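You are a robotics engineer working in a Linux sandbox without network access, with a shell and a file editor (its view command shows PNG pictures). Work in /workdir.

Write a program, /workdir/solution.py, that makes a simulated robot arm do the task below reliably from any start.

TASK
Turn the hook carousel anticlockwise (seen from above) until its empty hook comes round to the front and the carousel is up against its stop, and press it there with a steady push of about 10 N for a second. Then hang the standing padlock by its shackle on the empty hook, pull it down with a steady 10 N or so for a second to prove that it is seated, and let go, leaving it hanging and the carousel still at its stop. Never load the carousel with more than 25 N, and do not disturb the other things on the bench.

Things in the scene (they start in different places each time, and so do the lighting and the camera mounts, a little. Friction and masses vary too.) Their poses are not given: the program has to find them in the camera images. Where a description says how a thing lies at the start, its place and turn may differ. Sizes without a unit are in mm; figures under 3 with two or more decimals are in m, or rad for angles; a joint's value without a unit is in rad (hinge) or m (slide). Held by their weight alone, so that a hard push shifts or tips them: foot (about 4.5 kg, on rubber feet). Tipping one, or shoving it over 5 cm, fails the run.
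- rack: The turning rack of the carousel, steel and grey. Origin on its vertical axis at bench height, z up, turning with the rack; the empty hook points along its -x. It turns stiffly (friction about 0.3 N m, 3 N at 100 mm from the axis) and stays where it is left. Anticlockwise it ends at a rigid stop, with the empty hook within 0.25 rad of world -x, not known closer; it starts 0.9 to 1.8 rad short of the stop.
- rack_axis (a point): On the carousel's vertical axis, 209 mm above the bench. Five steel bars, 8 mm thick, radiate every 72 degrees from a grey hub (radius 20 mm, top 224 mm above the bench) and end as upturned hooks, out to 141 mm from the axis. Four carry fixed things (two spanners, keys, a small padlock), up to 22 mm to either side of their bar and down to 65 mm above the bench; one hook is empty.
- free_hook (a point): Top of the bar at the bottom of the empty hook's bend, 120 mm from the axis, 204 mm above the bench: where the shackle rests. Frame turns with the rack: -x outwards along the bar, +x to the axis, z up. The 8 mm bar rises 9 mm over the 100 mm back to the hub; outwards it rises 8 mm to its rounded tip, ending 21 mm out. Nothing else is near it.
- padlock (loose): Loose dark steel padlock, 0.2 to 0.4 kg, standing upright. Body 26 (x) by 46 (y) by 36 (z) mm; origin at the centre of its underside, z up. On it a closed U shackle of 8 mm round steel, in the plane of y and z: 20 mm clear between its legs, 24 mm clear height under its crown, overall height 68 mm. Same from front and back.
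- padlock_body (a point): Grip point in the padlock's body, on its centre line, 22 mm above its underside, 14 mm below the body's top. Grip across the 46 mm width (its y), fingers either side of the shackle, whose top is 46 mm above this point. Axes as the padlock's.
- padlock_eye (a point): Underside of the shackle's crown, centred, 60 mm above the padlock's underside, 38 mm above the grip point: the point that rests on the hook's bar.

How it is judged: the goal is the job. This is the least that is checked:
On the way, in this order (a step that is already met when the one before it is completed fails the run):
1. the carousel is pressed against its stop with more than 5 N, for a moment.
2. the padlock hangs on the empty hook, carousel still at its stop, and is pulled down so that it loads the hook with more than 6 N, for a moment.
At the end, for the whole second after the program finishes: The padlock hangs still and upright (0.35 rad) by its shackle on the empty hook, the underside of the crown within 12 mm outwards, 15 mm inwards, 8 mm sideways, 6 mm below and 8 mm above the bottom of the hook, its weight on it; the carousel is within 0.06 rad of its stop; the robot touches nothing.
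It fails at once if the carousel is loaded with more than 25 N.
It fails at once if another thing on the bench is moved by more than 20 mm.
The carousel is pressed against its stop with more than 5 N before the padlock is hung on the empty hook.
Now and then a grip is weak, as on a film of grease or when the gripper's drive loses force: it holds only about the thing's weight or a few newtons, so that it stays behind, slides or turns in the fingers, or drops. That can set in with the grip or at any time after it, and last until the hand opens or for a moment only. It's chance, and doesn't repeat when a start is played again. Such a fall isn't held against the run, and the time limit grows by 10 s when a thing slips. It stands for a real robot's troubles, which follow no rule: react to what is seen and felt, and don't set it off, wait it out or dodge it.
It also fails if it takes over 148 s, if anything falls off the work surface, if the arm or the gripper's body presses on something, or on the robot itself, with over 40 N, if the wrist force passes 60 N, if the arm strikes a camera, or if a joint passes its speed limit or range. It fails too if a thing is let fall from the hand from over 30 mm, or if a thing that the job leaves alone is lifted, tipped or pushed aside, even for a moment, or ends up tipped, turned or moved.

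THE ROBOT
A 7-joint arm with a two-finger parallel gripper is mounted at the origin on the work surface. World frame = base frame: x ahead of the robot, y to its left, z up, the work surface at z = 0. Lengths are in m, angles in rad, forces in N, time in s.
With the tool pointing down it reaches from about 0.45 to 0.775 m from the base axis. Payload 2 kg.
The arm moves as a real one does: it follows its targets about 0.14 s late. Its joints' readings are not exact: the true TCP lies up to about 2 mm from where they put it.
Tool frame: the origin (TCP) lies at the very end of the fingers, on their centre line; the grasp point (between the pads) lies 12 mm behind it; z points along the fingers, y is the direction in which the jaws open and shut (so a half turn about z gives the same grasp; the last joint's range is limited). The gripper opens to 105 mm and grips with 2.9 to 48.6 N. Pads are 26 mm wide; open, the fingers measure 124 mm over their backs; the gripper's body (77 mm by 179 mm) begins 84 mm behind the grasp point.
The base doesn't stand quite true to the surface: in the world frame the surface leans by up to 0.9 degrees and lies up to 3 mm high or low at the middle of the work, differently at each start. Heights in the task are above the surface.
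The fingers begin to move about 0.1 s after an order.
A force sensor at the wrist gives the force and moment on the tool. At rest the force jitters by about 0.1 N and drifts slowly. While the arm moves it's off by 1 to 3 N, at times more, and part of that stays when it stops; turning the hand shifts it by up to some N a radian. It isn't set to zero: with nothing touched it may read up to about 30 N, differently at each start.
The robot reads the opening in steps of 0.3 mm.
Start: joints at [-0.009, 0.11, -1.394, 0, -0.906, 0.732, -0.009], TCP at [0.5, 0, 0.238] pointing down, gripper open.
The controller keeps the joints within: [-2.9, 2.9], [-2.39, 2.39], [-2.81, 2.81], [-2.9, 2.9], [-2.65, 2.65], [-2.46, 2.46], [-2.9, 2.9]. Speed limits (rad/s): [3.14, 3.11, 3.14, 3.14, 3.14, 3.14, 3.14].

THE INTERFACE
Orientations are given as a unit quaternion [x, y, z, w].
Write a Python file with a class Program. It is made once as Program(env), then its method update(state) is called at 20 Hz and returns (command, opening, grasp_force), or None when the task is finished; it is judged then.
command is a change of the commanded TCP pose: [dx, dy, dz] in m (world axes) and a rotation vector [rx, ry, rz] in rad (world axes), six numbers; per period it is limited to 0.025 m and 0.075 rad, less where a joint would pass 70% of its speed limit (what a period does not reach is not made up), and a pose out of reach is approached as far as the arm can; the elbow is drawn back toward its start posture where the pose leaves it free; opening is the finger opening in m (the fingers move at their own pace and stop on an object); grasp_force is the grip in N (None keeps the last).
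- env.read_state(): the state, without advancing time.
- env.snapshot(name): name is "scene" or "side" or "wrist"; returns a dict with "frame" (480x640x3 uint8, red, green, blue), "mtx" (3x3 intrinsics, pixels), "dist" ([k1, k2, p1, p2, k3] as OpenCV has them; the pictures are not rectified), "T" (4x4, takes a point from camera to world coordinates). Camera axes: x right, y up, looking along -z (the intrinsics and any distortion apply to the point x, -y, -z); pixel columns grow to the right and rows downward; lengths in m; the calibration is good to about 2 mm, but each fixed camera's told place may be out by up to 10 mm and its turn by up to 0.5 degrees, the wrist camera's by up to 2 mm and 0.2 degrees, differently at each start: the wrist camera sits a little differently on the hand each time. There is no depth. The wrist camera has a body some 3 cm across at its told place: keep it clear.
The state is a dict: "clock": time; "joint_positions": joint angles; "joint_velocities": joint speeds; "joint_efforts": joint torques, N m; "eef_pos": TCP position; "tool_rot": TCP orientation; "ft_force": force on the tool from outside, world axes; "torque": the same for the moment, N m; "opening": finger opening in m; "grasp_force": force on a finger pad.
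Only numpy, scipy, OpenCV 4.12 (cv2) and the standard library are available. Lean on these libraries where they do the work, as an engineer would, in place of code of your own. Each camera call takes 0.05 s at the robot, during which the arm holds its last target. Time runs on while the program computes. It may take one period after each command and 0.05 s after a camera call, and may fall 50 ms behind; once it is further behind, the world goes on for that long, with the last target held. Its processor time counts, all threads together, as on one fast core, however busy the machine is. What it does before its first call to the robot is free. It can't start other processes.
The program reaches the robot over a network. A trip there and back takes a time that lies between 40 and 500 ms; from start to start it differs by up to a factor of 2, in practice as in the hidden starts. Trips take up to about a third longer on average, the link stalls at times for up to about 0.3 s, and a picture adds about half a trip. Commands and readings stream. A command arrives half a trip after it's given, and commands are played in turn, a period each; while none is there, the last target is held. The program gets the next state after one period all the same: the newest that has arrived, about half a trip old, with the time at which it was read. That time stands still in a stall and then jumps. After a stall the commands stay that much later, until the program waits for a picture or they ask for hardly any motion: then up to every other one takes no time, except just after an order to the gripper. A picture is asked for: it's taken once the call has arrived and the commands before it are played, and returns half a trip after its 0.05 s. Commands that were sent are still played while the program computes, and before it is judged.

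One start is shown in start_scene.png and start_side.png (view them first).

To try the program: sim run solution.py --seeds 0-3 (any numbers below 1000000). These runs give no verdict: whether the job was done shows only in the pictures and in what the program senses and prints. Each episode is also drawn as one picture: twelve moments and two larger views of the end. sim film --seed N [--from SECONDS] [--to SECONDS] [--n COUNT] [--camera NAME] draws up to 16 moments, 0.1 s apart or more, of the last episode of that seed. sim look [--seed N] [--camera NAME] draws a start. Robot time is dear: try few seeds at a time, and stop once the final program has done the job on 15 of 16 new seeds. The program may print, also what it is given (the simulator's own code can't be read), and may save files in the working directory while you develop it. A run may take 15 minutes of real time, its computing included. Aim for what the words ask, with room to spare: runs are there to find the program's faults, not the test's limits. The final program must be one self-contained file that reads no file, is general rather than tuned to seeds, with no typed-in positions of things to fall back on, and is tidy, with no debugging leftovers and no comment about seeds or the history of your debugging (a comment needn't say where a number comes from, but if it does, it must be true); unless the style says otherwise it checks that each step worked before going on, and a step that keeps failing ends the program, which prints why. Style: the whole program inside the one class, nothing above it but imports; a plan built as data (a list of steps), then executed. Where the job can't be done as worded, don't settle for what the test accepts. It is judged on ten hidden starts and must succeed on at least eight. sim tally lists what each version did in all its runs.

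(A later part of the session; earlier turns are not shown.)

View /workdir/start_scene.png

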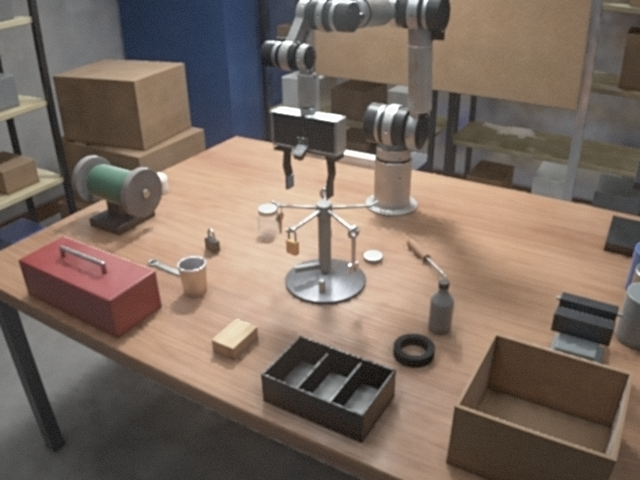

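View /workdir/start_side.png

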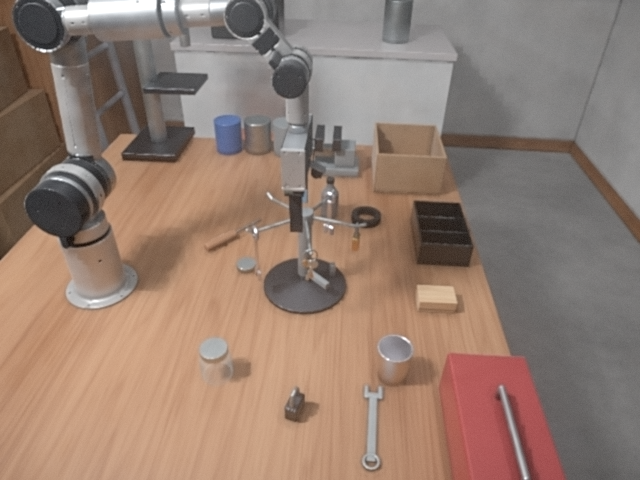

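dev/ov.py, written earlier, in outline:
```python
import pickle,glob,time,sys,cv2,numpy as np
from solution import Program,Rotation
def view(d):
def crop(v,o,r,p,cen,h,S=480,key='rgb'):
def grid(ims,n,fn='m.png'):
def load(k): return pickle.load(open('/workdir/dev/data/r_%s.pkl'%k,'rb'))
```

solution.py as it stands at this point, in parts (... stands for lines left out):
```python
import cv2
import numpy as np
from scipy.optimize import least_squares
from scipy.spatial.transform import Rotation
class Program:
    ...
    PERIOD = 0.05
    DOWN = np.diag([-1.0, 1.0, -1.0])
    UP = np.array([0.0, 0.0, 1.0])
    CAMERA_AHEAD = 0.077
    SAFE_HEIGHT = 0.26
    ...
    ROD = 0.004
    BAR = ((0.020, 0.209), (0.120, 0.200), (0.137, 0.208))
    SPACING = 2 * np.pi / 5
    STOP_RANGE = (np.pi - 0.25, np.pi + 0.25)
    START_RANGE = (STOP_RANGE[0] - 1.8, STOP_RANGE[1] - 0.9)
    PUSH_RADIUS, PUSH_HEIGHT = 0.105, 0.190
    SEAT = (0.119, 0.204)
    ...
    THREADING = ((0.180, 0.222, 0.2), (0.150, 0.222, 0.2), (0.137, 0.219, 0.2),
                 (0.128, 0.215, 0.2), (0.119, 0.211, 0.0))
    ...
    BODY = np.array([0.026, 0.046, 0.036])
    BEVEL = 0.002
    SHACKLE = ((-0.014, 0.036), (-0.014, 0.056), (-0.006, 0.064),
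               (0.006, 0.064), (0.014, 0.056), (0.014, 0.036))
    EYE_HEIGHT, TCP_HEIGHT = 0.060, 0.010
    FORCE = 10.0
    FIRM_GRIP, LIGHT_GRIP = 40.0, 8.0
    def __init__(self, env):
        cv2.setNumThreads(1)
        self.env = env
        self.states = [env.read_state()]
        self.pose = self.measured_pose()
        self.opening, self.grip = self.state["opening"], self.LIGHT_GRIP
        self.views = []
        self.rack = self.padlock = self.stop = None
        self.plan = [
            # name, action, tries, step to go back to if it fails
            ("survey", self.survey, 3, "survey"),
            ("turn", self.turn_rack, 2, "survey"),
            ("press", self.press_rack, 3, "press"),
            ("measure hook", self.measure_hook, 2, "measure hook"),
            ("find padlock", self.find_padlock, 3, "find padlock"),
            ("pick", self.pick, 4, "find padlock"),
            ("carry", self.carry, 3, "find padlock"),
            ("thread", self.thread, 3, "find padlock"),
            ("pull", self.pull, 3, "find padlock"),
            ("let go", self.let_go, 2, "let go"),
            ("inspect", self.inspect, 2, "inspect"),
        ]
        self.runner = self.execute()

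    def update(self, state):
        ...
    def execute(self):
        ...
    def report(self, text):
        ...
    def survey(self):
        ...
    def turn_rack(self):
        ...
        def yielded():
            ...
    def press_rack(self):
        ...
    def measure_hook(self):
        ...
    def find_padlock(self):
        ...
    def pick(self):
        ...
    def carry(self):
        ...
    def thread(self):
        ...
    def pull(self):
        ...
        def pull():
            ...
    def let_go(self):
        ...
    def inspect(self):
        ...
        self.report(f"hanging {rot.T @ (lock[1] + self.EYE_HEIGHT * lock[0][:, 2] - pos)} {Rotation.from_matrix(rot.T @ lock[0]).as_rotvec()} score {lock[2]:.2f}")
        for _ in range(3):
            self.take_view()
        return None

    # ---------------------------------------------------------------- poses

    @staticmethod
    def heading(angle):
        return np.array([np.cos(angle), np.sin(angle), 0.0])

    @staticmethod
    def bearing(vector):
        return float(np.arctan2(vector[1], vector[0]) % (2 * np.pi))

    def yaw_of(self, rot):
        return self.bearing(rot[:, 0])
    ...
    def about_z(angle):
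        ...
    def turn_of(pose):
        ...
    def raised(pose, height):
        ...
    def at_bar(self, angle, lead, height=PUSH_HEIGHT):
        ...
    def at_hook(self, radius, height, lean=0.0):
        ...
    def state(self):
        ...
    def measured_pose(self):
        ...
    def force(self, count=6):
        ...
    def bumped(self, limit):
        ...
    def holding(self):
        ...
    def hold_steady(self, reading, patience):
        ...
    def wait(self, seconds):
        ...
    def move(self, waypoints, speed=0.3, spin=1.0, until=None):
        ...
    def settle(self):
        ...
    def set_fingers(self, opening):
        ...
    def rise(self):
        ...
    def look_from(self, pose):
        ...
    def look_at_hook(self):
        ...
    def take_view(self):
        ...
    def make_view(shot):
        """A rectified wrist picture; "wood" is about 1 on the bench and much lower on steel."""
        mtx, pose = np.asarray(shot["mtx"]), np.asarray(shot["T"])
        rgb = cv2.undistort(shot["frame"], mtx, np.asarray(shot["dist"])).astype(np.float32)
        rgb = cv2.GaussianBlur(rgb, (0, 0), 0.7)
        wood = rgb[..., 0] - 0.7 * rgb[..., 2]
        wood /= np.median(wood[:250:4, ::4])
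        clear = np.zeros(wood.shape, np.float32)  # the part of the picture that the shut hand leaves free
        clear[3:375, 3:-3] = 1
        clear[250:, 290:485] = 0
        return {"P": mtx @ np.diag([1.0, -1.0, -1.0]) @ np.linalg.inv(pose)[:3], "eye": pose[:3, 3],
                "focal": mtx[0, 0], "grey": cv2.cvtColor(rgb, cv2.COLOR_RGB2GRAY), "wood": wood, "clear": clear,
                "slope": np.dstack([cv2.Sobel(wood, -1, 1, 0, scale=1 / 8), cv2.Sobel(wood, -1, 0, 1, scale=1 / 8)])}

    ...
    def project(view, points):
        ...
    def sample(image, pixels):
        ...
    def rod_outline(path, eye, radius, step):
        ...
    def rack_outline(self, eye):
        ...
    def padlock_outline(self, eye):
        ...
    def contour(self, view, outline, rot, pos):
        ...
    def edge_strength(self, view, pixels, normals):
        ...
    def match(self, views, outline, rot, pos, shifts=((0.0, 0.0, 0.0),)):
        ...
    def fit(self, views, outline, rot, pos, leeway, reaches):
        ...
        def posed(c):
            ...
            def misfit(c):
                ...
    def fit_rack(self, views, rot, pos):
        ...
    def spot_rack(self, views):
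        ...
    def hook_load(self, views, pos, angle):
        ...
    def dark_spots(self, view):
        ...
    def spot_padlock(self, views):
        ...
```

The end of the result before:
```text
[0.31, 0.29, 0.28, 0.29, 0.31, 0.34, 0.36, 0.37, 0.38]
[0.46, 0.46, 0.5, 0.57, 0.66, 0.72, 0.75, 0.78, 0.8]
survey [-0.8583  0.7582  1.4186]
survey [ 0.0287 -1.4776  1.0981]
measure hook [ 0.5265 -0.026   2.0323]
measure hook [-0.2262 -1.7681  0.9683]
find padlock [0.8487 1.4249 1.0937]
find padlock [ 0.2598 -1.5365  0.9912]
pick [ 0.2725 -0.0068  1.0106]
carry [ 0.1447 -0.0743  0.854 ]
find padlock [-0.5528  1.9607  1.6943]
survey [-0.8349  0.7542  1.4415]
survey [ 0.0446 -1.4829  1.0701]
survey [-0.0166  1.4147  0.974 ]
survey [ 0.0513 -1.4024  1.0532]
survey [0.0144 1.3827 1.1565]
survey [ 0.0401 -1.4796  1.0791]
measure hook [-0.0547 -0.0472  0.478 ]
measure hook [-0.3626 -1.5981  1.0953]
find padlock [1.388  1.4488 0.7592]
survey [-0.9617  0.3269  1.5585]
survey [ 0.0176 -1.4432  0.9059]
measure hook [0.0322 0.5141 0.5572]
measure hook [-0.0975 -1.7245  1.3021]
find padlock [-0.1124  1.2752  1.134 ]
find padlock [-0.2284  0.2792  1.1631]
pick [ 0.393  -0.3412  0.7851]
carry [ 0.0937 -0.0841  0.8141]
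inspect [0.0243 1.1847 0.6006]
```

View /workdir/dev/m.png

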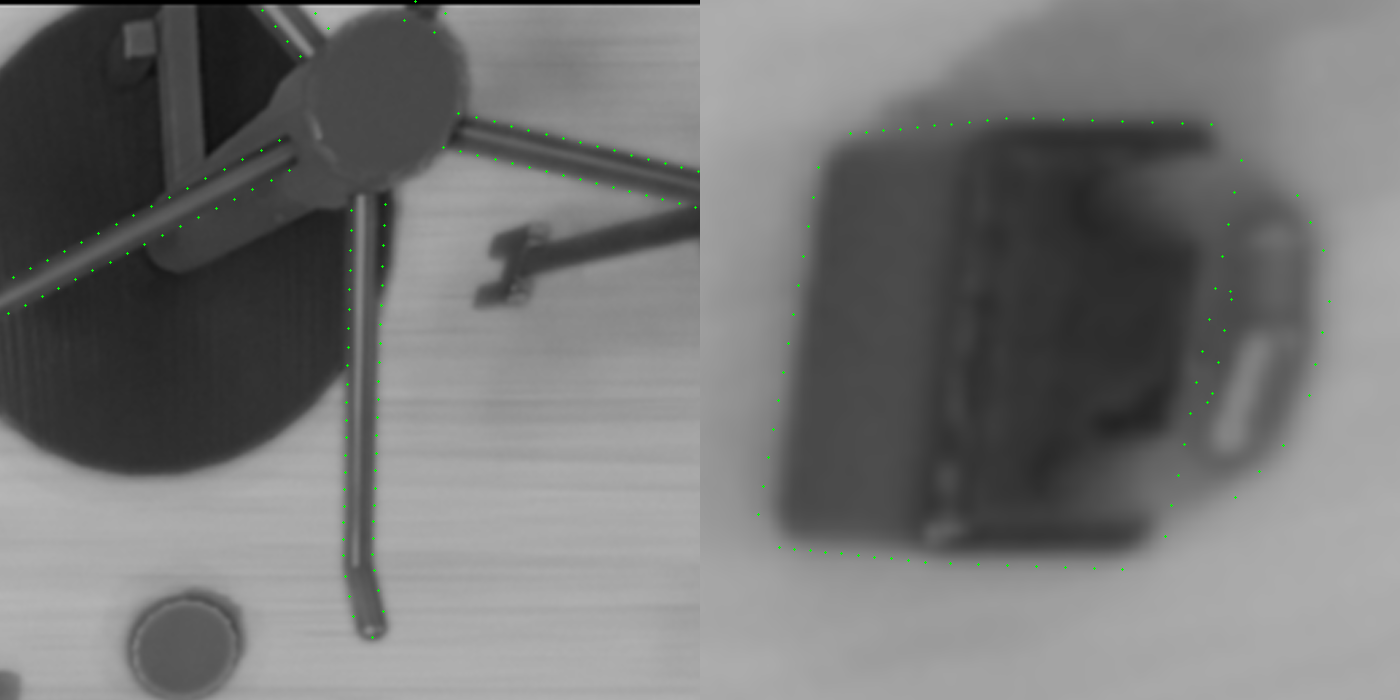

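```bash
cd /workdir/dev; cat > t5.py <<'E'
from ov import *
import inspect,textwrap,solution
src=textwrap.dedent(inspect.getsource(Program.make_view)).replace('@staticmethod','')
rng=np.random.default_rng(0)
for K in (0.7,0.9,1.0):
    ns=dict(np=np,cv2=cv2); exec(src.replace('0.7 * rgb',f'{K} * rgb'),ns); mv=ns['make_view']; print('K',K)
    for k in (136187,9841,253618):
        sh,log,notes=load(k)
        r,c=note(notes,'find padlock')[2]; R,p=note(notes,'pick')[3]; r0,c0=note(notes,'turn')[2]
        for tag,o,a,b,re in (('survey',V.rack_outline,r0,c0,(8,5,3,2,1.5)),('measure hook',V.rack_outline,r,c,(14,9,5,3,2,1.5)),('find padlock',V.padlock_outline,R,p,(8,5,3,2,1.5))):
            vs=[mv(d) for t,d,s in sh if t==tag][:2]
            out=[]
            for i in range(4):
                a2,b2,s=V.fit(vs,o,V.about_z(V.yaw_of(a)+rng.normal()*.02),b+rng.normal(size=3)*.002,[.01,.01,.01,.005,.005,.1],re)
                out.append(np.r_[b2*1e3,V.yaw_of(a2),s,(b2+a2@[.12,0,.204])*1e3])
            print(k,tag[:7],np.median(out,0).round(2),np.ptp(out,axis=0).round(2)[:5])
E
python3 t5.py
```

```text
K 0.7
136187 survey [585.13 118.84   4.39   1.47   0.25 606.23 248.83 201.62] [ 3.42 11.75  2.29  0.    0.02]
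136187 measure [596.95 125.29   3.52   3.02   0.43 478.05 142.7  207.43] [0.07 0.09 0.03 0.   0.  ]
136187 find pa [417.38 308.22   7.65   2.75   0.47 306.4  353.49 211.73] [0.04 0.17 0.13 0.01 0.  ]
9841 survey [689.25 -27.21   4.05   2.28   0.33 611.11  57.48 210.72] [ 6.8   2.09 14.51  0.02  0.07]
9841 measure [693.32 -10.62  10.14   3.31   0.33 571.02 -49.22 208.29] [ 4.78 30.93 10.24  0.03  0.09]
9841 find pa [ 390.13 -244.95    3.28    1.06    0.55  448.69 -140.04  207.19] [0.02 0.01 0.03 0.   0.  ]
253618 survey [512.7   90.51   0.67   2.13   0.38 449.85 193.23 204.42] [0.22 0.1  0.08 0.   0.  ]
253618 measure [512.34  84.39   1.37   3.28   0.38 393.94  75.29 206.1 ] [0.12 0.18 0.07 0.   0.  ]
253618 find pa [ 521.69 -291.87    4.33    1.29    0.51  555.59 -176.56  208.22] [0.02 0.05 0.05 0.   0.  ]
K 0.9
136187 survey [597.3  131.28   3.56   1.48   0.38 608.24 250.09 207.98] [0.1  0.14 0.05 0.   0.  ]
136187 measure [596.95 125.32   3.47   3.02   0.45 478.09 142.68 207.4 ] [0.04 0.07 0.03 0.   0.  ]
136187 find pa [417.36 308.2    7.68   2.76   0.51 306.25 353.09 211.78] [0.05 0.24 0.18 0.01 0.  ]
9841 survey [686.02 -29.07  10.78   2.27   0.34 608.73  61.79 215.38] [ 9.77  4.85 10.24  0.01  0.01]
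9841 measure [695.99 -35.44   0.66   3.28   0.42 577.57 -49.66 205.09] [0.07 0.03 0.07 0.   0.  ]
9841 find pa [ 390.23 -244.94    3.56    1.07    0.56  448.01 -139.69  207.52] [0.02 0.02 0.06 0.   0.  ]
253618 survey [510.95  91.65   1.3    2.13   0.49 449.33 193.74 205.74] [0.14 0.13 0.07 0.   0.  ]
253618 measure [512.31  85.28   1.75   3.28   0.42 393.84  75.33 206.41] [0.11 0.13 0.04 0.   0.  ]
253618 find pa [ 521.72 -291.86    4.07    1.29    0.51  555.26 -176.5   207.98] [0.01 0.03 0.03 0.   0.  ]
K 1.0
136187 survey [597.03 131.18   3.69   1.48   0.42 608.18 250.02 208.07] [0.12 0.17 0.25 0.   0.  ]
136187 measure [597.17 125.53   3.56   3.03   0.46 478.09 142.65 207.39] [0.02 0.25 0.02 0.   0.  ]
136187 find pa [417.28 308.09   7.33   2.76   0.54 306.15 352.91 211.43] [0.04 0.42 0.13 0.01 0.  ]
9841 survey [695.95 -33.26   0.68   2.27   0.4  618.78  58.7  204.65] [0.19 0.17 0.23 0.   0.  ]
9841 measure [696.05 -35.21   0.7    3.28   0.45 577.59 -49.62 205.09] [0.04 0.07 0.03 0.   0.  ]
9841 find pa [ 390.42 -245.09    3.36    1.07    0.55  447.67 -139.58  207.34] [0.04 0.05 0.17 0.   0.  ]
253618 survey [510.81  91.53   1.39   2.13   0.53 449.36 193.64 205.87] [0.07 0.14 0.07 0.   0.  ]
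253618 measure [512.62  85.6    1.69   3.28   0.44 393.97  75.25 206.22] [0.13 0.36 0.06 0.   0.  ]
253618 find pa [ 521.77 -292.02    3.4     1.31    0.51  553.17 -176.2   207.39] [0.04 0.09 0.13 0.01 0.  ]
```

```bash
cd /workdir; sed -i 's/rgb\[..., 0\] - 0.7 \* rgb\[..., 2\]/rgb[..., 0] - rgb[..., 2]/' solution.py; cd dev; cat > t6.py <<'E'
from ov import *
ims=[]
for k in (136187,9841,253618):
    sh,log,notes=load(k)
    r,c=note(notes,'find padlock')[2]; R,p=note(notes,'pick')[3]; r0,c0=note(notes,'turn')[2]
    for tag,a,b in (('survey',r0,c0),('measure hook',r,c),('inspect',r,c)):
        vs=[view(d) for t,d,s in sh if t==tag][:2]
        if not vs: continue
        for lw in (.005,.001):
            a2,b2,s=V.fit(vs,V.rack_outline,V.about_z(V.yaw_of(a)),b,[.01,.01,.01,lw,lw,.1],(14,9,5,3,2,1.5))
            print(k,tag[:7],lw,(b2+.209*a2[:,2])*1e3,a2[:2,2],V.yaw_of(a2),round(s,2),(b2+a2@[.12,0,.204])*1e3)
        if tag=='measure hook': ims+=[crop(v,V.rack_outline,a2,b2,b2+[-.06,0,.21],130,600) for v in vs]
grid(ims,3)
E
python3 t6.py; python3 plot.py data/r_136187.pkl 6 25
```

View /workdir/dev/m.png

View /workdir/dev/p.png

```text
136187 survey 0.005 [596.9709 130.5254 212.7777] [-0.0003 -0.0027] 1.477393901190512 0.42 [608.1642 250.0156 208.1092]
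136187 survey 0.001 [596.9954 130.5971 212.7173] [ 0.     -0.0001] 1.4772148034749935 0.42 [608.2088 250.0726 207.7305]
136187 measure 0.005 [597.2886 128.8203 212.5409] [0.0004 0.0147] 3.0255905016641016 0.46 [478.0931 142.6359 207.387 ]
136187 measure 0.001 [597.3224 129.1803 212.6081] [-0.      0.0003] 3.031035924689896 0.46 [478.0552 142.4187 207.6007]
9841 survey 0.005 [696.3989 -33.1676 209.4398] [0.0007 0.0014] 2.2708965761217645 0.4 [619.0801  58.5986 204.3616]
9841 survey 0.001 [696.2852 -33.1652 209.5674] [0. 0.] 2.2710005775260265 0.4 [618.9602  58.5999 204.5656]
9841 measure 0.005 [696.412  -32.6815 209.6637] [0.0016 0.0124] 3.2827755991128122 0.45 [577.5988 -49.629  205.0609]
9841 measure 0.001 [696.2169 -32.4649 209.9071] [0.0001 0.0002] 3.2865678508075162 0.45 [577.4754 -49.802  204.9185]
9841 inspect 0.005 [696.4503 -32.6658 209.3985] [0.0011 0.0067] 3.284503166712091 0.39 [577.6685 -49.7903 204.6399]
9841 inspect 0.001 [696.4169 -32.6354 209.4194] [0.     0.0002] 3.286336940217162 0.39 [577.6716 -49.9449 204.4266]
253618 survey 0.005 [512.7019  91.7044 210.355 ] [0.0092 0.0004] 2.126437821644693 0.53 [449.3581 193.6487 205.8926]
253618 survey 0.001 [512.6152  91.8107 210.1282] [0.0005 0.    ] 2.125760996702768 0.53 [449.3832 193.8009 205.1566]
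253618 measure 0.005 [512.8325  91.7915 210.6172] [0.0013 0.0291] 3.278664722245272 0.44 [393.9532  75.2489 206.2536]
253618 measure 0.001 [512.7232  92.1147 210.5893] [0.0001 0.0004] 3.2870821355754574 0.44 [393.9907  74.7155 205.6043]
253618 inspect 0.005 [512.7886  91.9114 210.6376] [0.0008 0.0244] 3.2808769717723307 0.4 [393.9477  75.1294 206.1426]
253618 inspect 0.001 [512.8089  92.0332 210.4024] [0.0001 0.0003] 3.287234831802523 0.4 [394.079   74.6166 205.4161]
```

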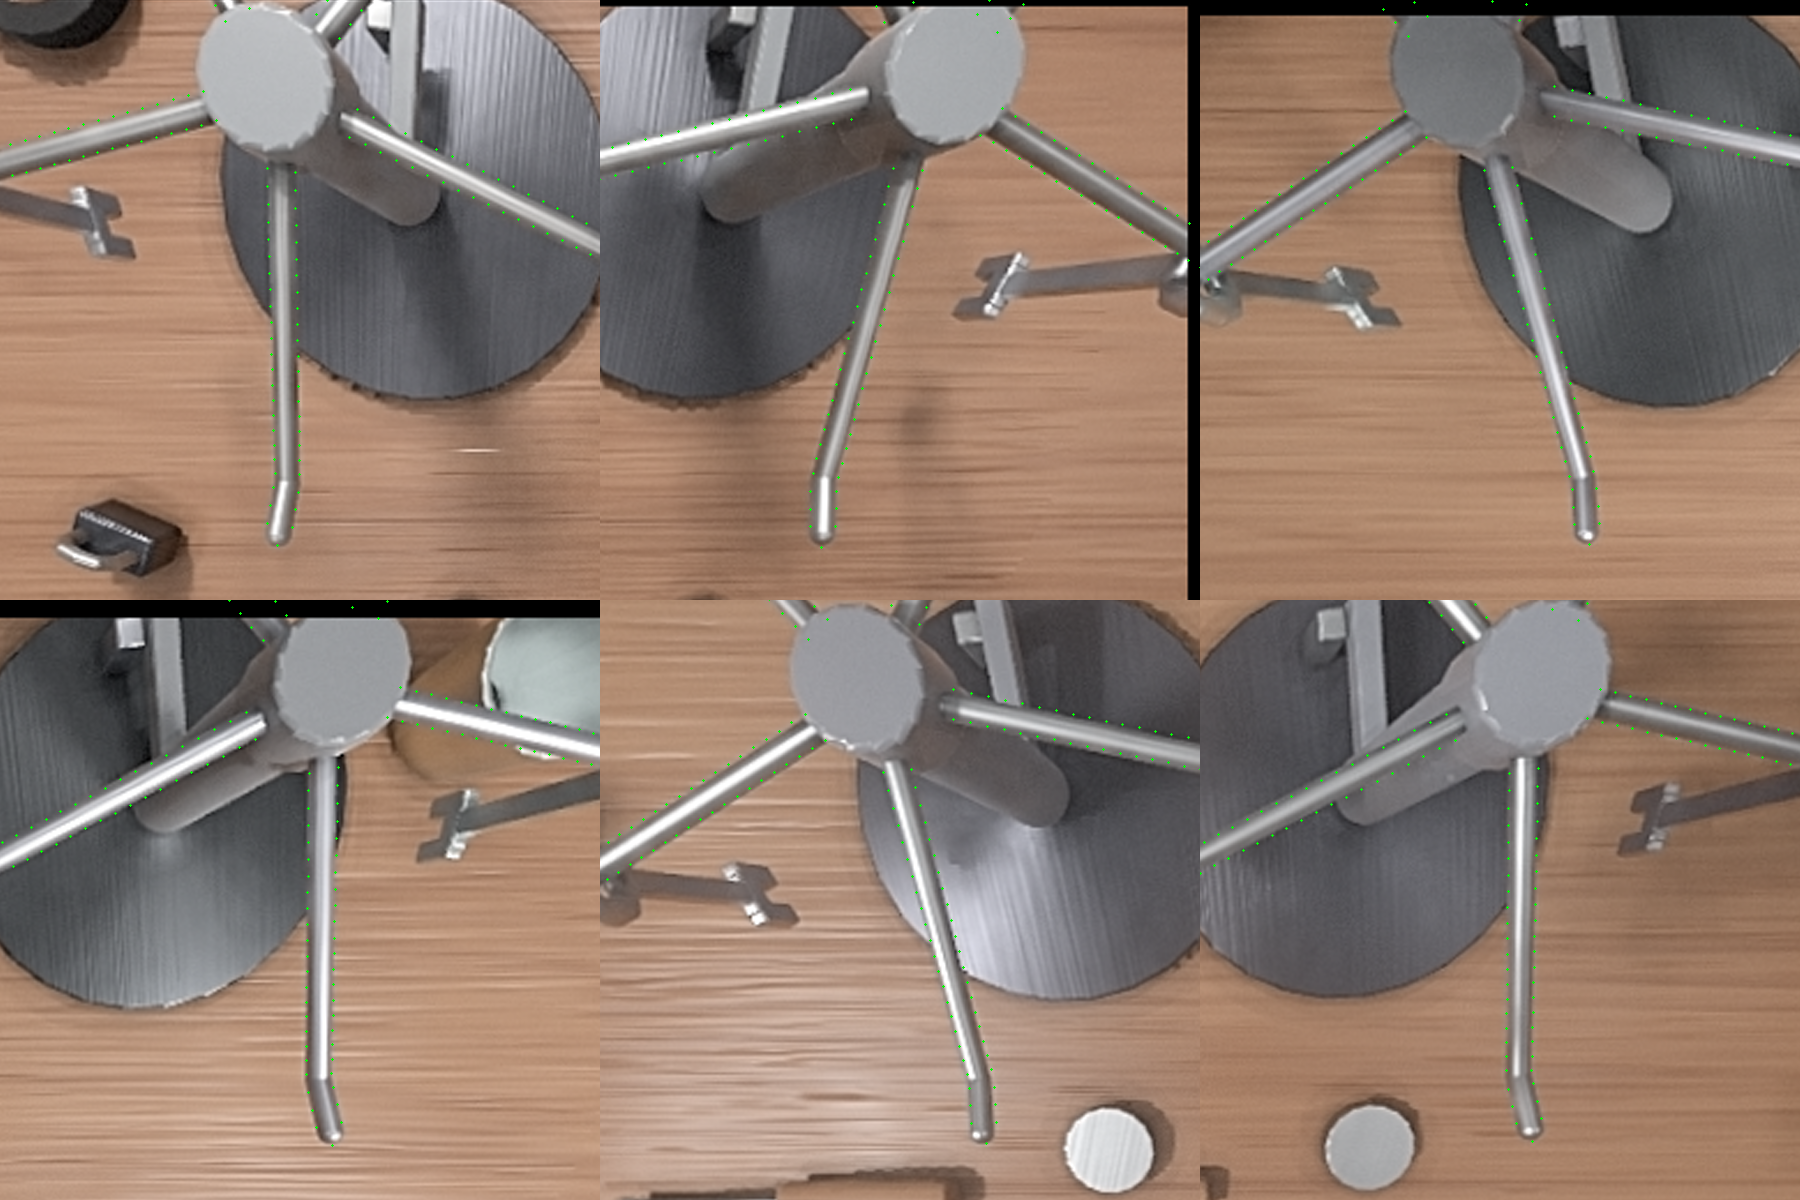

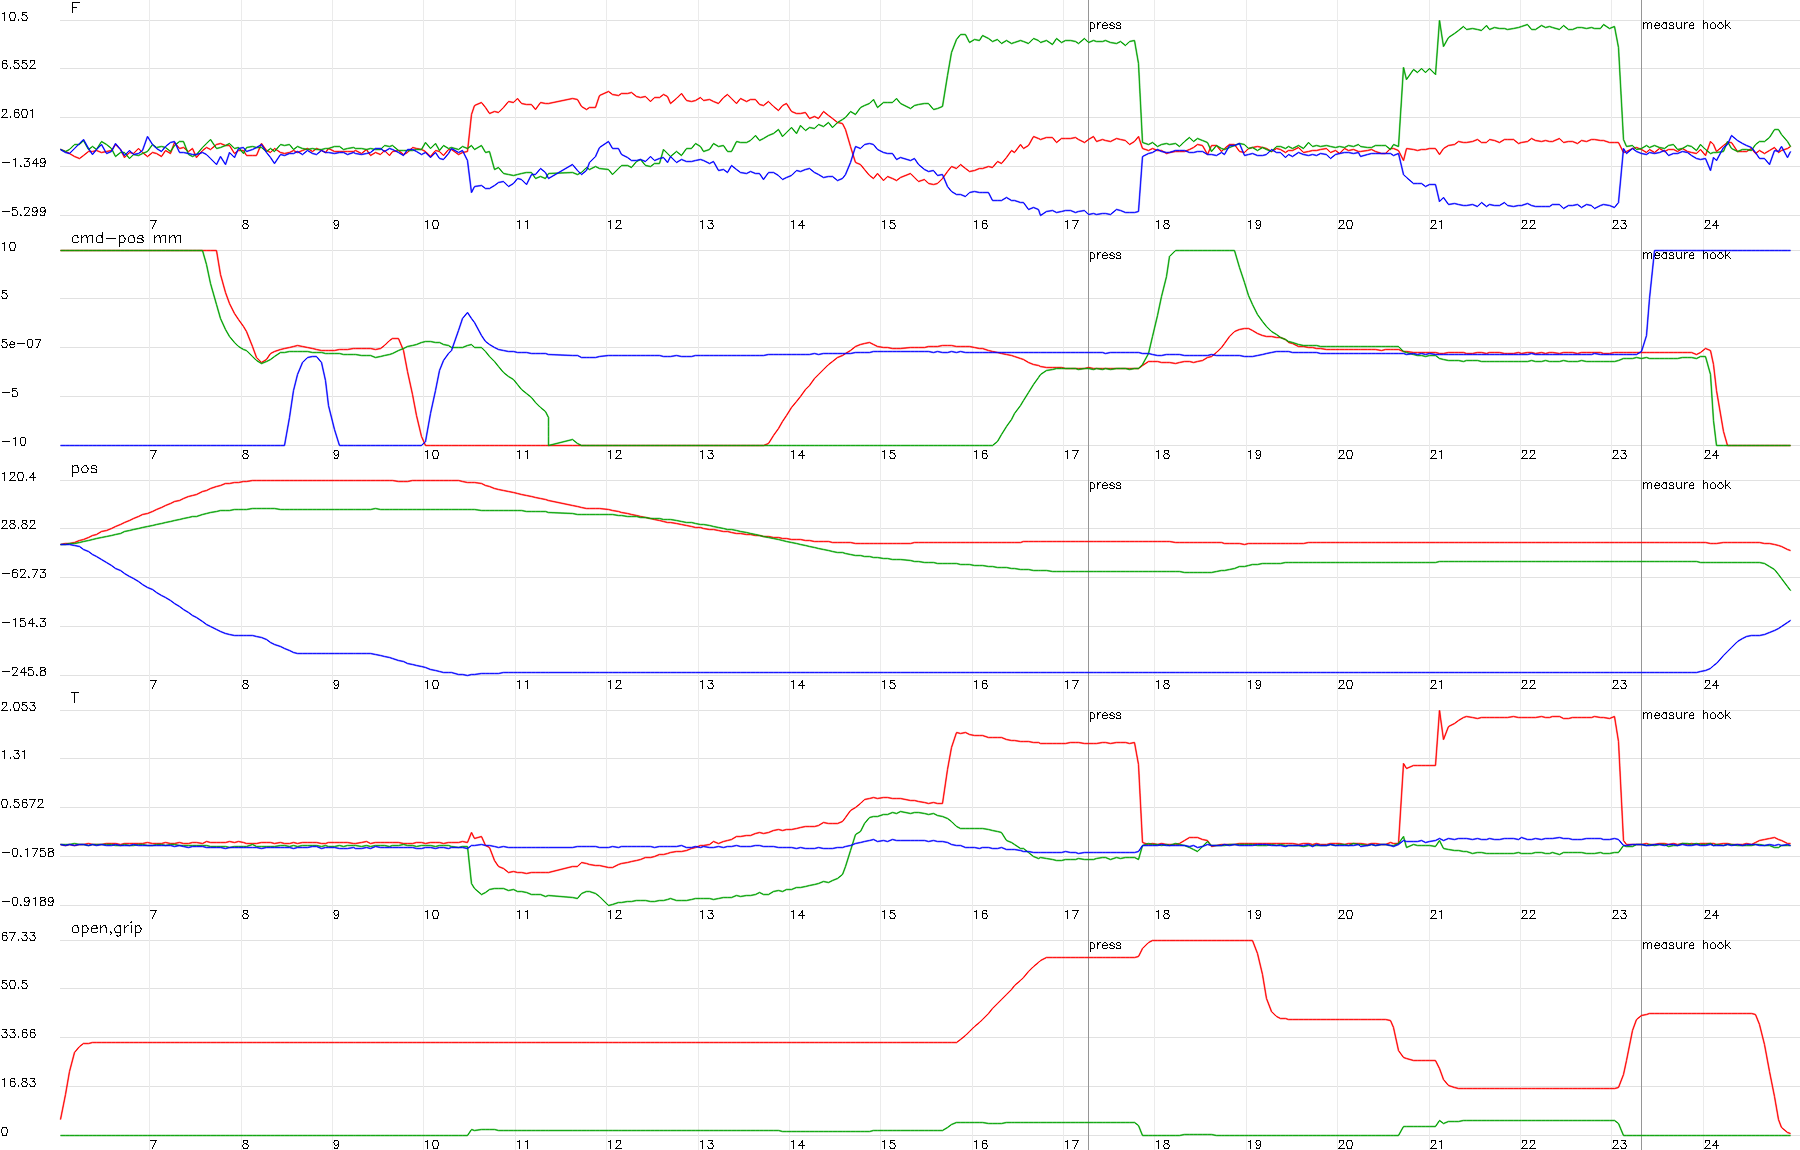

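```bash
cd /workdir/dev; cat > t7.py <<'E'
from ov import *
np.set_printoptions(precision=2)
for k in sys.argv[1:]:
    sh,log,notes=load(k)
    r,c=note(notes,'find padlock')[2]
    vs=[view(d) for t,d,s in sh if t=='measure hook'][:2]
    r,c,s=V.fit(vs,V.rack_outline,V.about_z(V.yaw_of(r)),c,[.01,.01,.01,.001,.001,.1],(14,9,5,3,2,1.5))
    print(k,V.yaw_of(r)); t1=note(notes,'press')[1]; f0=[l[0]['ft_force'] for l in log if l[2]=='press'][-1]
    for l in [l for l in log if l[2] in('turn','press') and l[0]['clock']>t1-2.2][::4]:
        s=l[0]; V.states=[s]; h=V.measured_pose()
        pad=h[:3]+(s['opening']/2-.004)*V.heading(h[3]+np.pi/2)*-1
        print(l[2],round(s['clock'],2),1e3*r.T@(pad-c),round(h[3]+np.pi-V.yaw_of(r),3),round(s['opening']*1e3,1),round(s['grasp_force'],2),r.T@(s['ft_force']-f0))
E
python3 t7.py 136187 9841 253618
```

```text
136187 3.031035924689896
turn 15.12 [116.9   11.91 185.04] -0.107 32.0 1.43 [ 2.88 -3.47 -0.17]
turn 15.32 [116.18  15.01 185.07] -0.079 32.0 1.41 [ 2.47 -3.05 -0.69]
turn 15.53 [115.48  17.95 185.07] -0.051 32.0 1.4 [ 3.29 -3.32 -1.58]
turn 15.72 [114.71  20.43 185.11] -0.023 32.0 2.76 [ 2.59 -5.7  -2.81]
turn 15.93 [113.85  22.67 185.14] 0.005 34.3 4.18 [ 2.73 -9.03 -3.64]
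turn 16.11 [112.89  28.09 185.16] 0.031 39.9 4.15 [ 2.7  -8.97 -3.29]
turn 16.32 [111.39  34.6  185.18] 0.061 46.8 4.12 [ 2.22 -8.35 -3.96]
turn 16.52 [109.68  40.65 185.15] 0.089 53.2 4.16 [ 0.72 -8.78 -4.11]
turn 16.73 [107.74  46.55 185.16] 0.115 59.6 4.2 [ 0.24 -8.83 -4.71]
turn 16.93 [107.09  48.23 185.19] 0.123 61.4 4.22 [ 0.53 -8.93 -4.94]
turn 17.12 [107.04  48.21 185.19] 0.124 61.4 4.22 [ 0.16 -8.78 -4.89]
press 17.32 [107.02  48.2  185.19] 0.124 61.4 4.22 [ 0.04 -8.81 -4.96]
press 17.52 [107.02  48.2  185.18] 0.124 61.4 4.22 [ 0.42 -8.63 -5.07]
press 17.73 [107.03  48.21 185.17] 0.124 61.4 4.21 [ 0.71 -8.7  -4.93]
press 17.93 [107.36  51.9  185.29] 0.123 66.6 0.0 [ 0.26 -0.38 -0.17]
press 18.12 [107.42  52.71 185.4 ] 0.122 67.3 0.0 [ 0.54 -0.4  -0.04]
press 18.32 [107.67  53.48 185.41] 0.122 67.3 0.16 [ 0.37 -0.58  0.09]
press 18.52 [108.08  53.62 185.41] 0.116 67.3 0.2 [-0.12 -0.7   0.06]
press 18.73 [111.51  51.29 185.42] 0.053 67.3 0.0 [ 0.35 -0.03 -0.09]
press 18.93 [116.2   44.19 185.49] -0.015 67.3 0.0 [ 0.38 -0.39  0.64]
press 19.12 [117.04  37.   185.48] -0.041 62.7 0.0 [-0.12  0.08 -0.33]
press 19.32 [116.36  24.05 185.1 ] -0.04 41.0 0.0 [ 0.1  -0.24 -0.06]
press 19.5 [115.78  22.63 185.14] -0.04 39.9 0.0 [ 0.26  0.01 -0.41]
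press 19.73 [115.41  22.29 185.21] -0.039 39.9 0.0 [ 0.25 -0.18 -0.19]
press 19.93 [115.26  22.21 185.24] -0.039 39.9 0.0 [ 0.38 -0.19 -0.54]
press 20.12 [115.26  22.18 185.24] -0.039 39.9 0.0 [ 0.28 -0.28 -0.03]
press 20.32 [115.21  22.19 185.25] -0.039 39.9 0.0 [ 0.26 -0.12 -0.22]
press 20.52 [115.2   22.16 185.26] -0.039 39.9 0.0 [ 0.49 -0.27 -0.18]
press 20.73 [114.79  15.03 185.31] -0.039 26.6 3.02 [ 1.72 -6.46 -1.84]
press 20.92 [114.77  14.06 185.31] -0.038 25.6 3.0 [ 0.84 -6.46 -2.58]
press 21.12 [114.64  12.44 185.34] -0.037 23.0 5.13 [  1.72 -10.33  -4.03]
press 21.32 [114.57   8.79 185.32] -0.037 16.1 4.74 [ 0.58 -9.63 -4.28]
press 21.52 [114.61   8.77 185.32] -0.037 16.1 4.86 [ 0.38 -9.73 -4.44]
press 21.72 [114.58   8.76 185.34] -0.037 16.1 4.86 [ 0.5  -9.86 -4.35]
press 21.93 [114.57   8.76 185.33] -0.037 16.1 4.86 [ 0.43 -9.75 -4.4 ]
press 22.12 [114.57   8.77 185.31] -0.037 16.1 4.86 [ 0.32 -9.69 -4.34]
press 22.32 [114.58   8.76 185.32] -0.037 16.1 4.86 [ 0.57 -9.97 -4.39]
press 22.52 [114.58   8.77 185.34] -0.037 16.1 4.86 [ 0.59 -9.66 -4.33]
press 22.73 [114.58   8.75 185.32] -0.037 16.1 4.86 [ 0.61 -9.76 -4.24]
press 22.91 [114.56   8.75 185.36] -0.037 16.1 4.86 [  0.54 -10.1   -4.28]
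press 23.12 [114.67  11.45 185.41] -0.037 21.0 0.0 [ 0.47 -0.76  0.3 ]
9841 3.2865678508075162
turn 22.82 [115.18  15.43 190.63] -0.095 32.0 1.43 [ 1.   -2.9   1.65]
turn 23.02 [114.73  18.38 190.63] -0.067 32.0 1.42 [ 0.25 -3.44  1.22]
turn 23.21 [114.16  21.29 190.6 ] -0.04 32.0 1.42 [ 1.31 -3.32  1.98]
turn 23.41 [113.47  24.34 190.62] -0.012 32.0 1.43 [ 2.08 -3.1   1.89]
turn 23.62 [112.66  25.17 190.53] 0.018 32.5 4.22 [ 1.54 -8.96  2.43]
turn 23.81 [111.63  30.41 190.47] 0.045 37.9 4.18 [ 0.82 -8.44  2.2 ]
turn 24.02 [110.13  36.92 190.48] 0.074 44.8 4.18 [ 0.78 -8.4   1.8 ]
turn 24.22 [109.02  41.27 190.45] 0.092 49.4 4.18 [ 0.44 -8.54  1.76]
turn 24.42 [108.88  41.5  190.47] 0.094 49.7 4.19 [ 0.3  -8.72  1.36]
turn 24.61 [108.9   41.51 190.46] 0.094 49.7 4.19 [ 0.37 -8.81  1.26]
turn 24.82 [108.86  41.49 190.47] 0.094 49.7 4.18 [ 0.47 -8.77  1.73]
press 25.0 [108.9   41.53 190.44] 0.094 49.7 4.18 [ 0.7  -8.71  1.48]
press 25.22 [108.88  41.51 190.45] 0.094 49.7 4.18 [ 0.65 -8.59  1.31]
press 25.41 [108.89  41.55 190.46] 0.094 49.7 4.17 [ 0.97 -8.75  1.56]
press 25.61 [108.22  46.28 190.53] 0.093 55.6 0.0 [-0.1  -0.21 -0.21]
press 25.81 [108.25  46.43 190.54] 0.092 55.6 0.0 [-0.12 -0.3   0.03]
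press 26.02 [108.62  47.23 190.81] 0.077 55.6 0.37 [ 0.44 -1.06  0.09]
press 26.21 [109.01  44.75 190.83] 0.017 55.6 0.0 [-0.46 -0.34 -0.19]
press 26.42 [110.64  37.41 190.79] -0.015 52.7 0.0 [-0.48 -0.39 -0.24]
press 26.61 [112.    28.45 190.86] -0.015 40.2 0.0 [-0.19 -0.28 -0.41]
press 26.81 [112.51  27.37 190.85] -0.014 39.9 0.0 [-0.12 -0.49 -0.13]
press 27.01 [112.71  27.1  190.81] -0.014 39.9 0.0 [-0.13 -0.1  -0.11]
press 27.22 [112.78  27.06 190.82] -0.014 39.9 0.0 [-0.17 -0.09 -0.43]
press 27.42 [112.83  27.02 190.78] -0.014 39.9 0.0 [-0.29 -0.33 -0.34]
press 27.62 [112.83  27.02 190.77] -0.014 39.9 0.0 [-0.21 -0.23 -0.29]
press 27.82 [112.79  20.33 190.75] -0.013 27.6 2.98 [-0.82 -5.98  0.53]
press 28.02 [112.78  19.63 190.75] -0.012 26.9 3.0 [-0.64 -6.27  1.01]
press 28.22 [112.78  18.25 190.71] -0.011 25.3 5.16 [ -0.66 -10.34   1.98]
press 28.42 [112.78  17.7  190.72] -0.011 24.8 5.2 [ -1.13 -10.48   2.1 ]
press 28.62 [112.77  17.71 190.74] -0.011 24.8 5.19 [ -1.45 -10.55   1.99]
press 28.82 [112.77  17.69 190.71] -0.011 24.8 5.19 [ -1.29 -10.75   1.87]
press 29.02 [112.75  17.68 190.71] -0.011 24.8 5.19 [ -1.34 -10.58   2.05]
press 29.22 [112.77  17.69 190.73] -0.011 24.8 5.19 [ -0.87 -10.77   2.  ]
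press 29.4 [112.76  17.69 190.74] -0.011 24.8 5.19 [ -1.11 -10.42   2.01]
press 29.62 [112.76  17.7  190.71] -0.011 24.8 5.19 [ -1.02 -10.75   2.22]
press 29.81 [112.76  17.7  190.73] -0.011 24.8 5.19 [ -1.07 -10.44   2.17]
press 30.02 [112.86  19.55 190.7 ] -0.011 27.6 0.0 [0.19 0.71 0.24]
253618 3.2870821355754574
turn 14.12 [108.31  14.53 189.77] -0.092 32.0 1.44 [-3.25 -2.72  1.33]
turn 14.33 [107.86  17.66 189.77] -0.063 32.0 1.44 [-3.55 -2.72  1.35]
turn 14.53 [107.49  20.32 189.74] -0.036 32.0 1.42 [-3.4  -2.85  0.46]
turn 14.72 [107.12  22.97 189.72] -0.008 32.0 2.28 [-2.91 -3.47 -0.17]
turn 14.93 [106.35  24.55 189.71] 0.021 33.5 4.27 [-5.49 -8.74 -1.58]
turn 15.12 [105.36  30.64 189.71] 0.048 39.9 4.41 [-7.38 -8.85 -2.28]
turn 15.32 [104.02  36.54 189.74] 0.076 46.1 4.64 [-9.71 -9.16 -3.31]
turn 15.52 [103.4   39.2  189.75] 0.086 48.9 4.72 [-9.93 -9.59 -3.71]
turn 15.72 [103.32  39.22 189.77] 0.087 48.9 4.73 [-10.15  -9.28  -3.61]
turn 15.93 [103.3   39.24 189.76] 0.087 48.9 4.73 [-10.26  -9.57  -3.61]
turn 16.12 [103.32  39.23 189.77] 0.087 48.9 4.73 [-10.04  -9.49  -3.66]
press 16.32 [103.34  39.22 189.75] 0.087 48.9 4.73 [-10.16  -9.55  -3.8 ]
press 16.53 [103.34  39.22 189.76] 0.087 48.9 4.73 [-10.02  -9.42  -3.84]
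press 16.73 [104.09  41.25 189.68] 0.089 52.2 0.0 [-0.4  -0.14 -0.18]
press 16.93 [105.22  43.13 189.2 ] 0.088 54.8 0.0 [-0.01 -0.09 -0.32]
press 17.12 [105.32  43.98 188.5 ] 0.088 54.8 0.0 [-0.24  0.17 -0.2 ]
press 17.32 [105.45  43.91 189.08] 0.054 54.8 0.0 [-0.12  0.74 -0.64]
press 17.52 [106.72  37.83 189.12] -0.001 54.8 0.0 [ 0.05  0.24 -0.42]
press 17.73 [106.96  27.82 189.11] -0.014 41.7 0.0 [-0.14 -0.01 -0.04]
press 17.93 [106.87  25.8  189.49] -0.013 39.9 0.0 [ 0.09  0.12 -0.14]
press 18.12 [106.45  25.91 190.36] -0.013 39.9 0.0 [-0.11  0.35  0.03]
press 18.33 [106.2   25.84 190.59] -0.012 39.9 0.0 [-0.08  0.08  0.02]
press 18.52 [106.77  25.82 189.96] -0.012 39.9 0.0 [ 0.07  0.13 -0.31]
press 18.73 [106.94  25.83 189.8 ] -0.012 39.9 0.0 [0.03 0.05 0.04]
press 18.93 [106.96  25.81 189.77] -0.012 39.9 0.0 [-0.11 -0.05 -0.09]
press 19.12 [106.98  25.81 189.75] -0.012 39.9 0.0 [-0.08 -0.04 -0.18]
press 19.32 [106.98  25.81 189.75] -0.012 39.9 0.0 [-0.3   0.04 -0.15]
press 19.52 [106.89  19.93 189.76] -0.012 28.9 3.2 [-0.41 -7.49 -0.29]
press 19.73 [106.89  19.4  189.75] -0.011 28.4 3.0 [-0.33 -5.98 -0.41]
press 19.93 [106.85  18.78 189.75] -0.011 27.6 5.21 [ -0.37 -10.42  -0.46]
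press 20.12 [106.84  18.26 189.74] -0.01 27.1 5.2 [ -0.07 -10.37  -0.64]
press 20.32 [106.84  18.27 189.72] -0.01 27.1 5.2 [ -0.14 -10.53  -0.71]
press 20.52 [106.82  18.28 189.76] -0.01 27.1 5.2 [  0.1  -10.35  -0.56]
press 20.73 [106.82  18.29 189.78] -0.01 27.1 5.2 [ -0.05 -10.19  -0.75]
press 20.93 [106.85  18.27 189.76] -0.01 27.1 5.2 [ -0.   -10.57  -0.42]
press 21.13 [106.85  18.28 189.74] -0.01 27.1 5.2 [  0.04 -10.44  -0.63]
press 21.32 [106.84  18.3  189.74] -0.01 27.1 5.2 [  0.02 -10.43  -0.55]
press 21.52 [106.82  18.29 189.76] -0.01 27.1 5.2 [ -0.17 -10.38  -0.53]
press 21.73 [106.88  24.12 189.76] -0.01 38.1 0.0 [ 0.15  0.17 -0.07]
```

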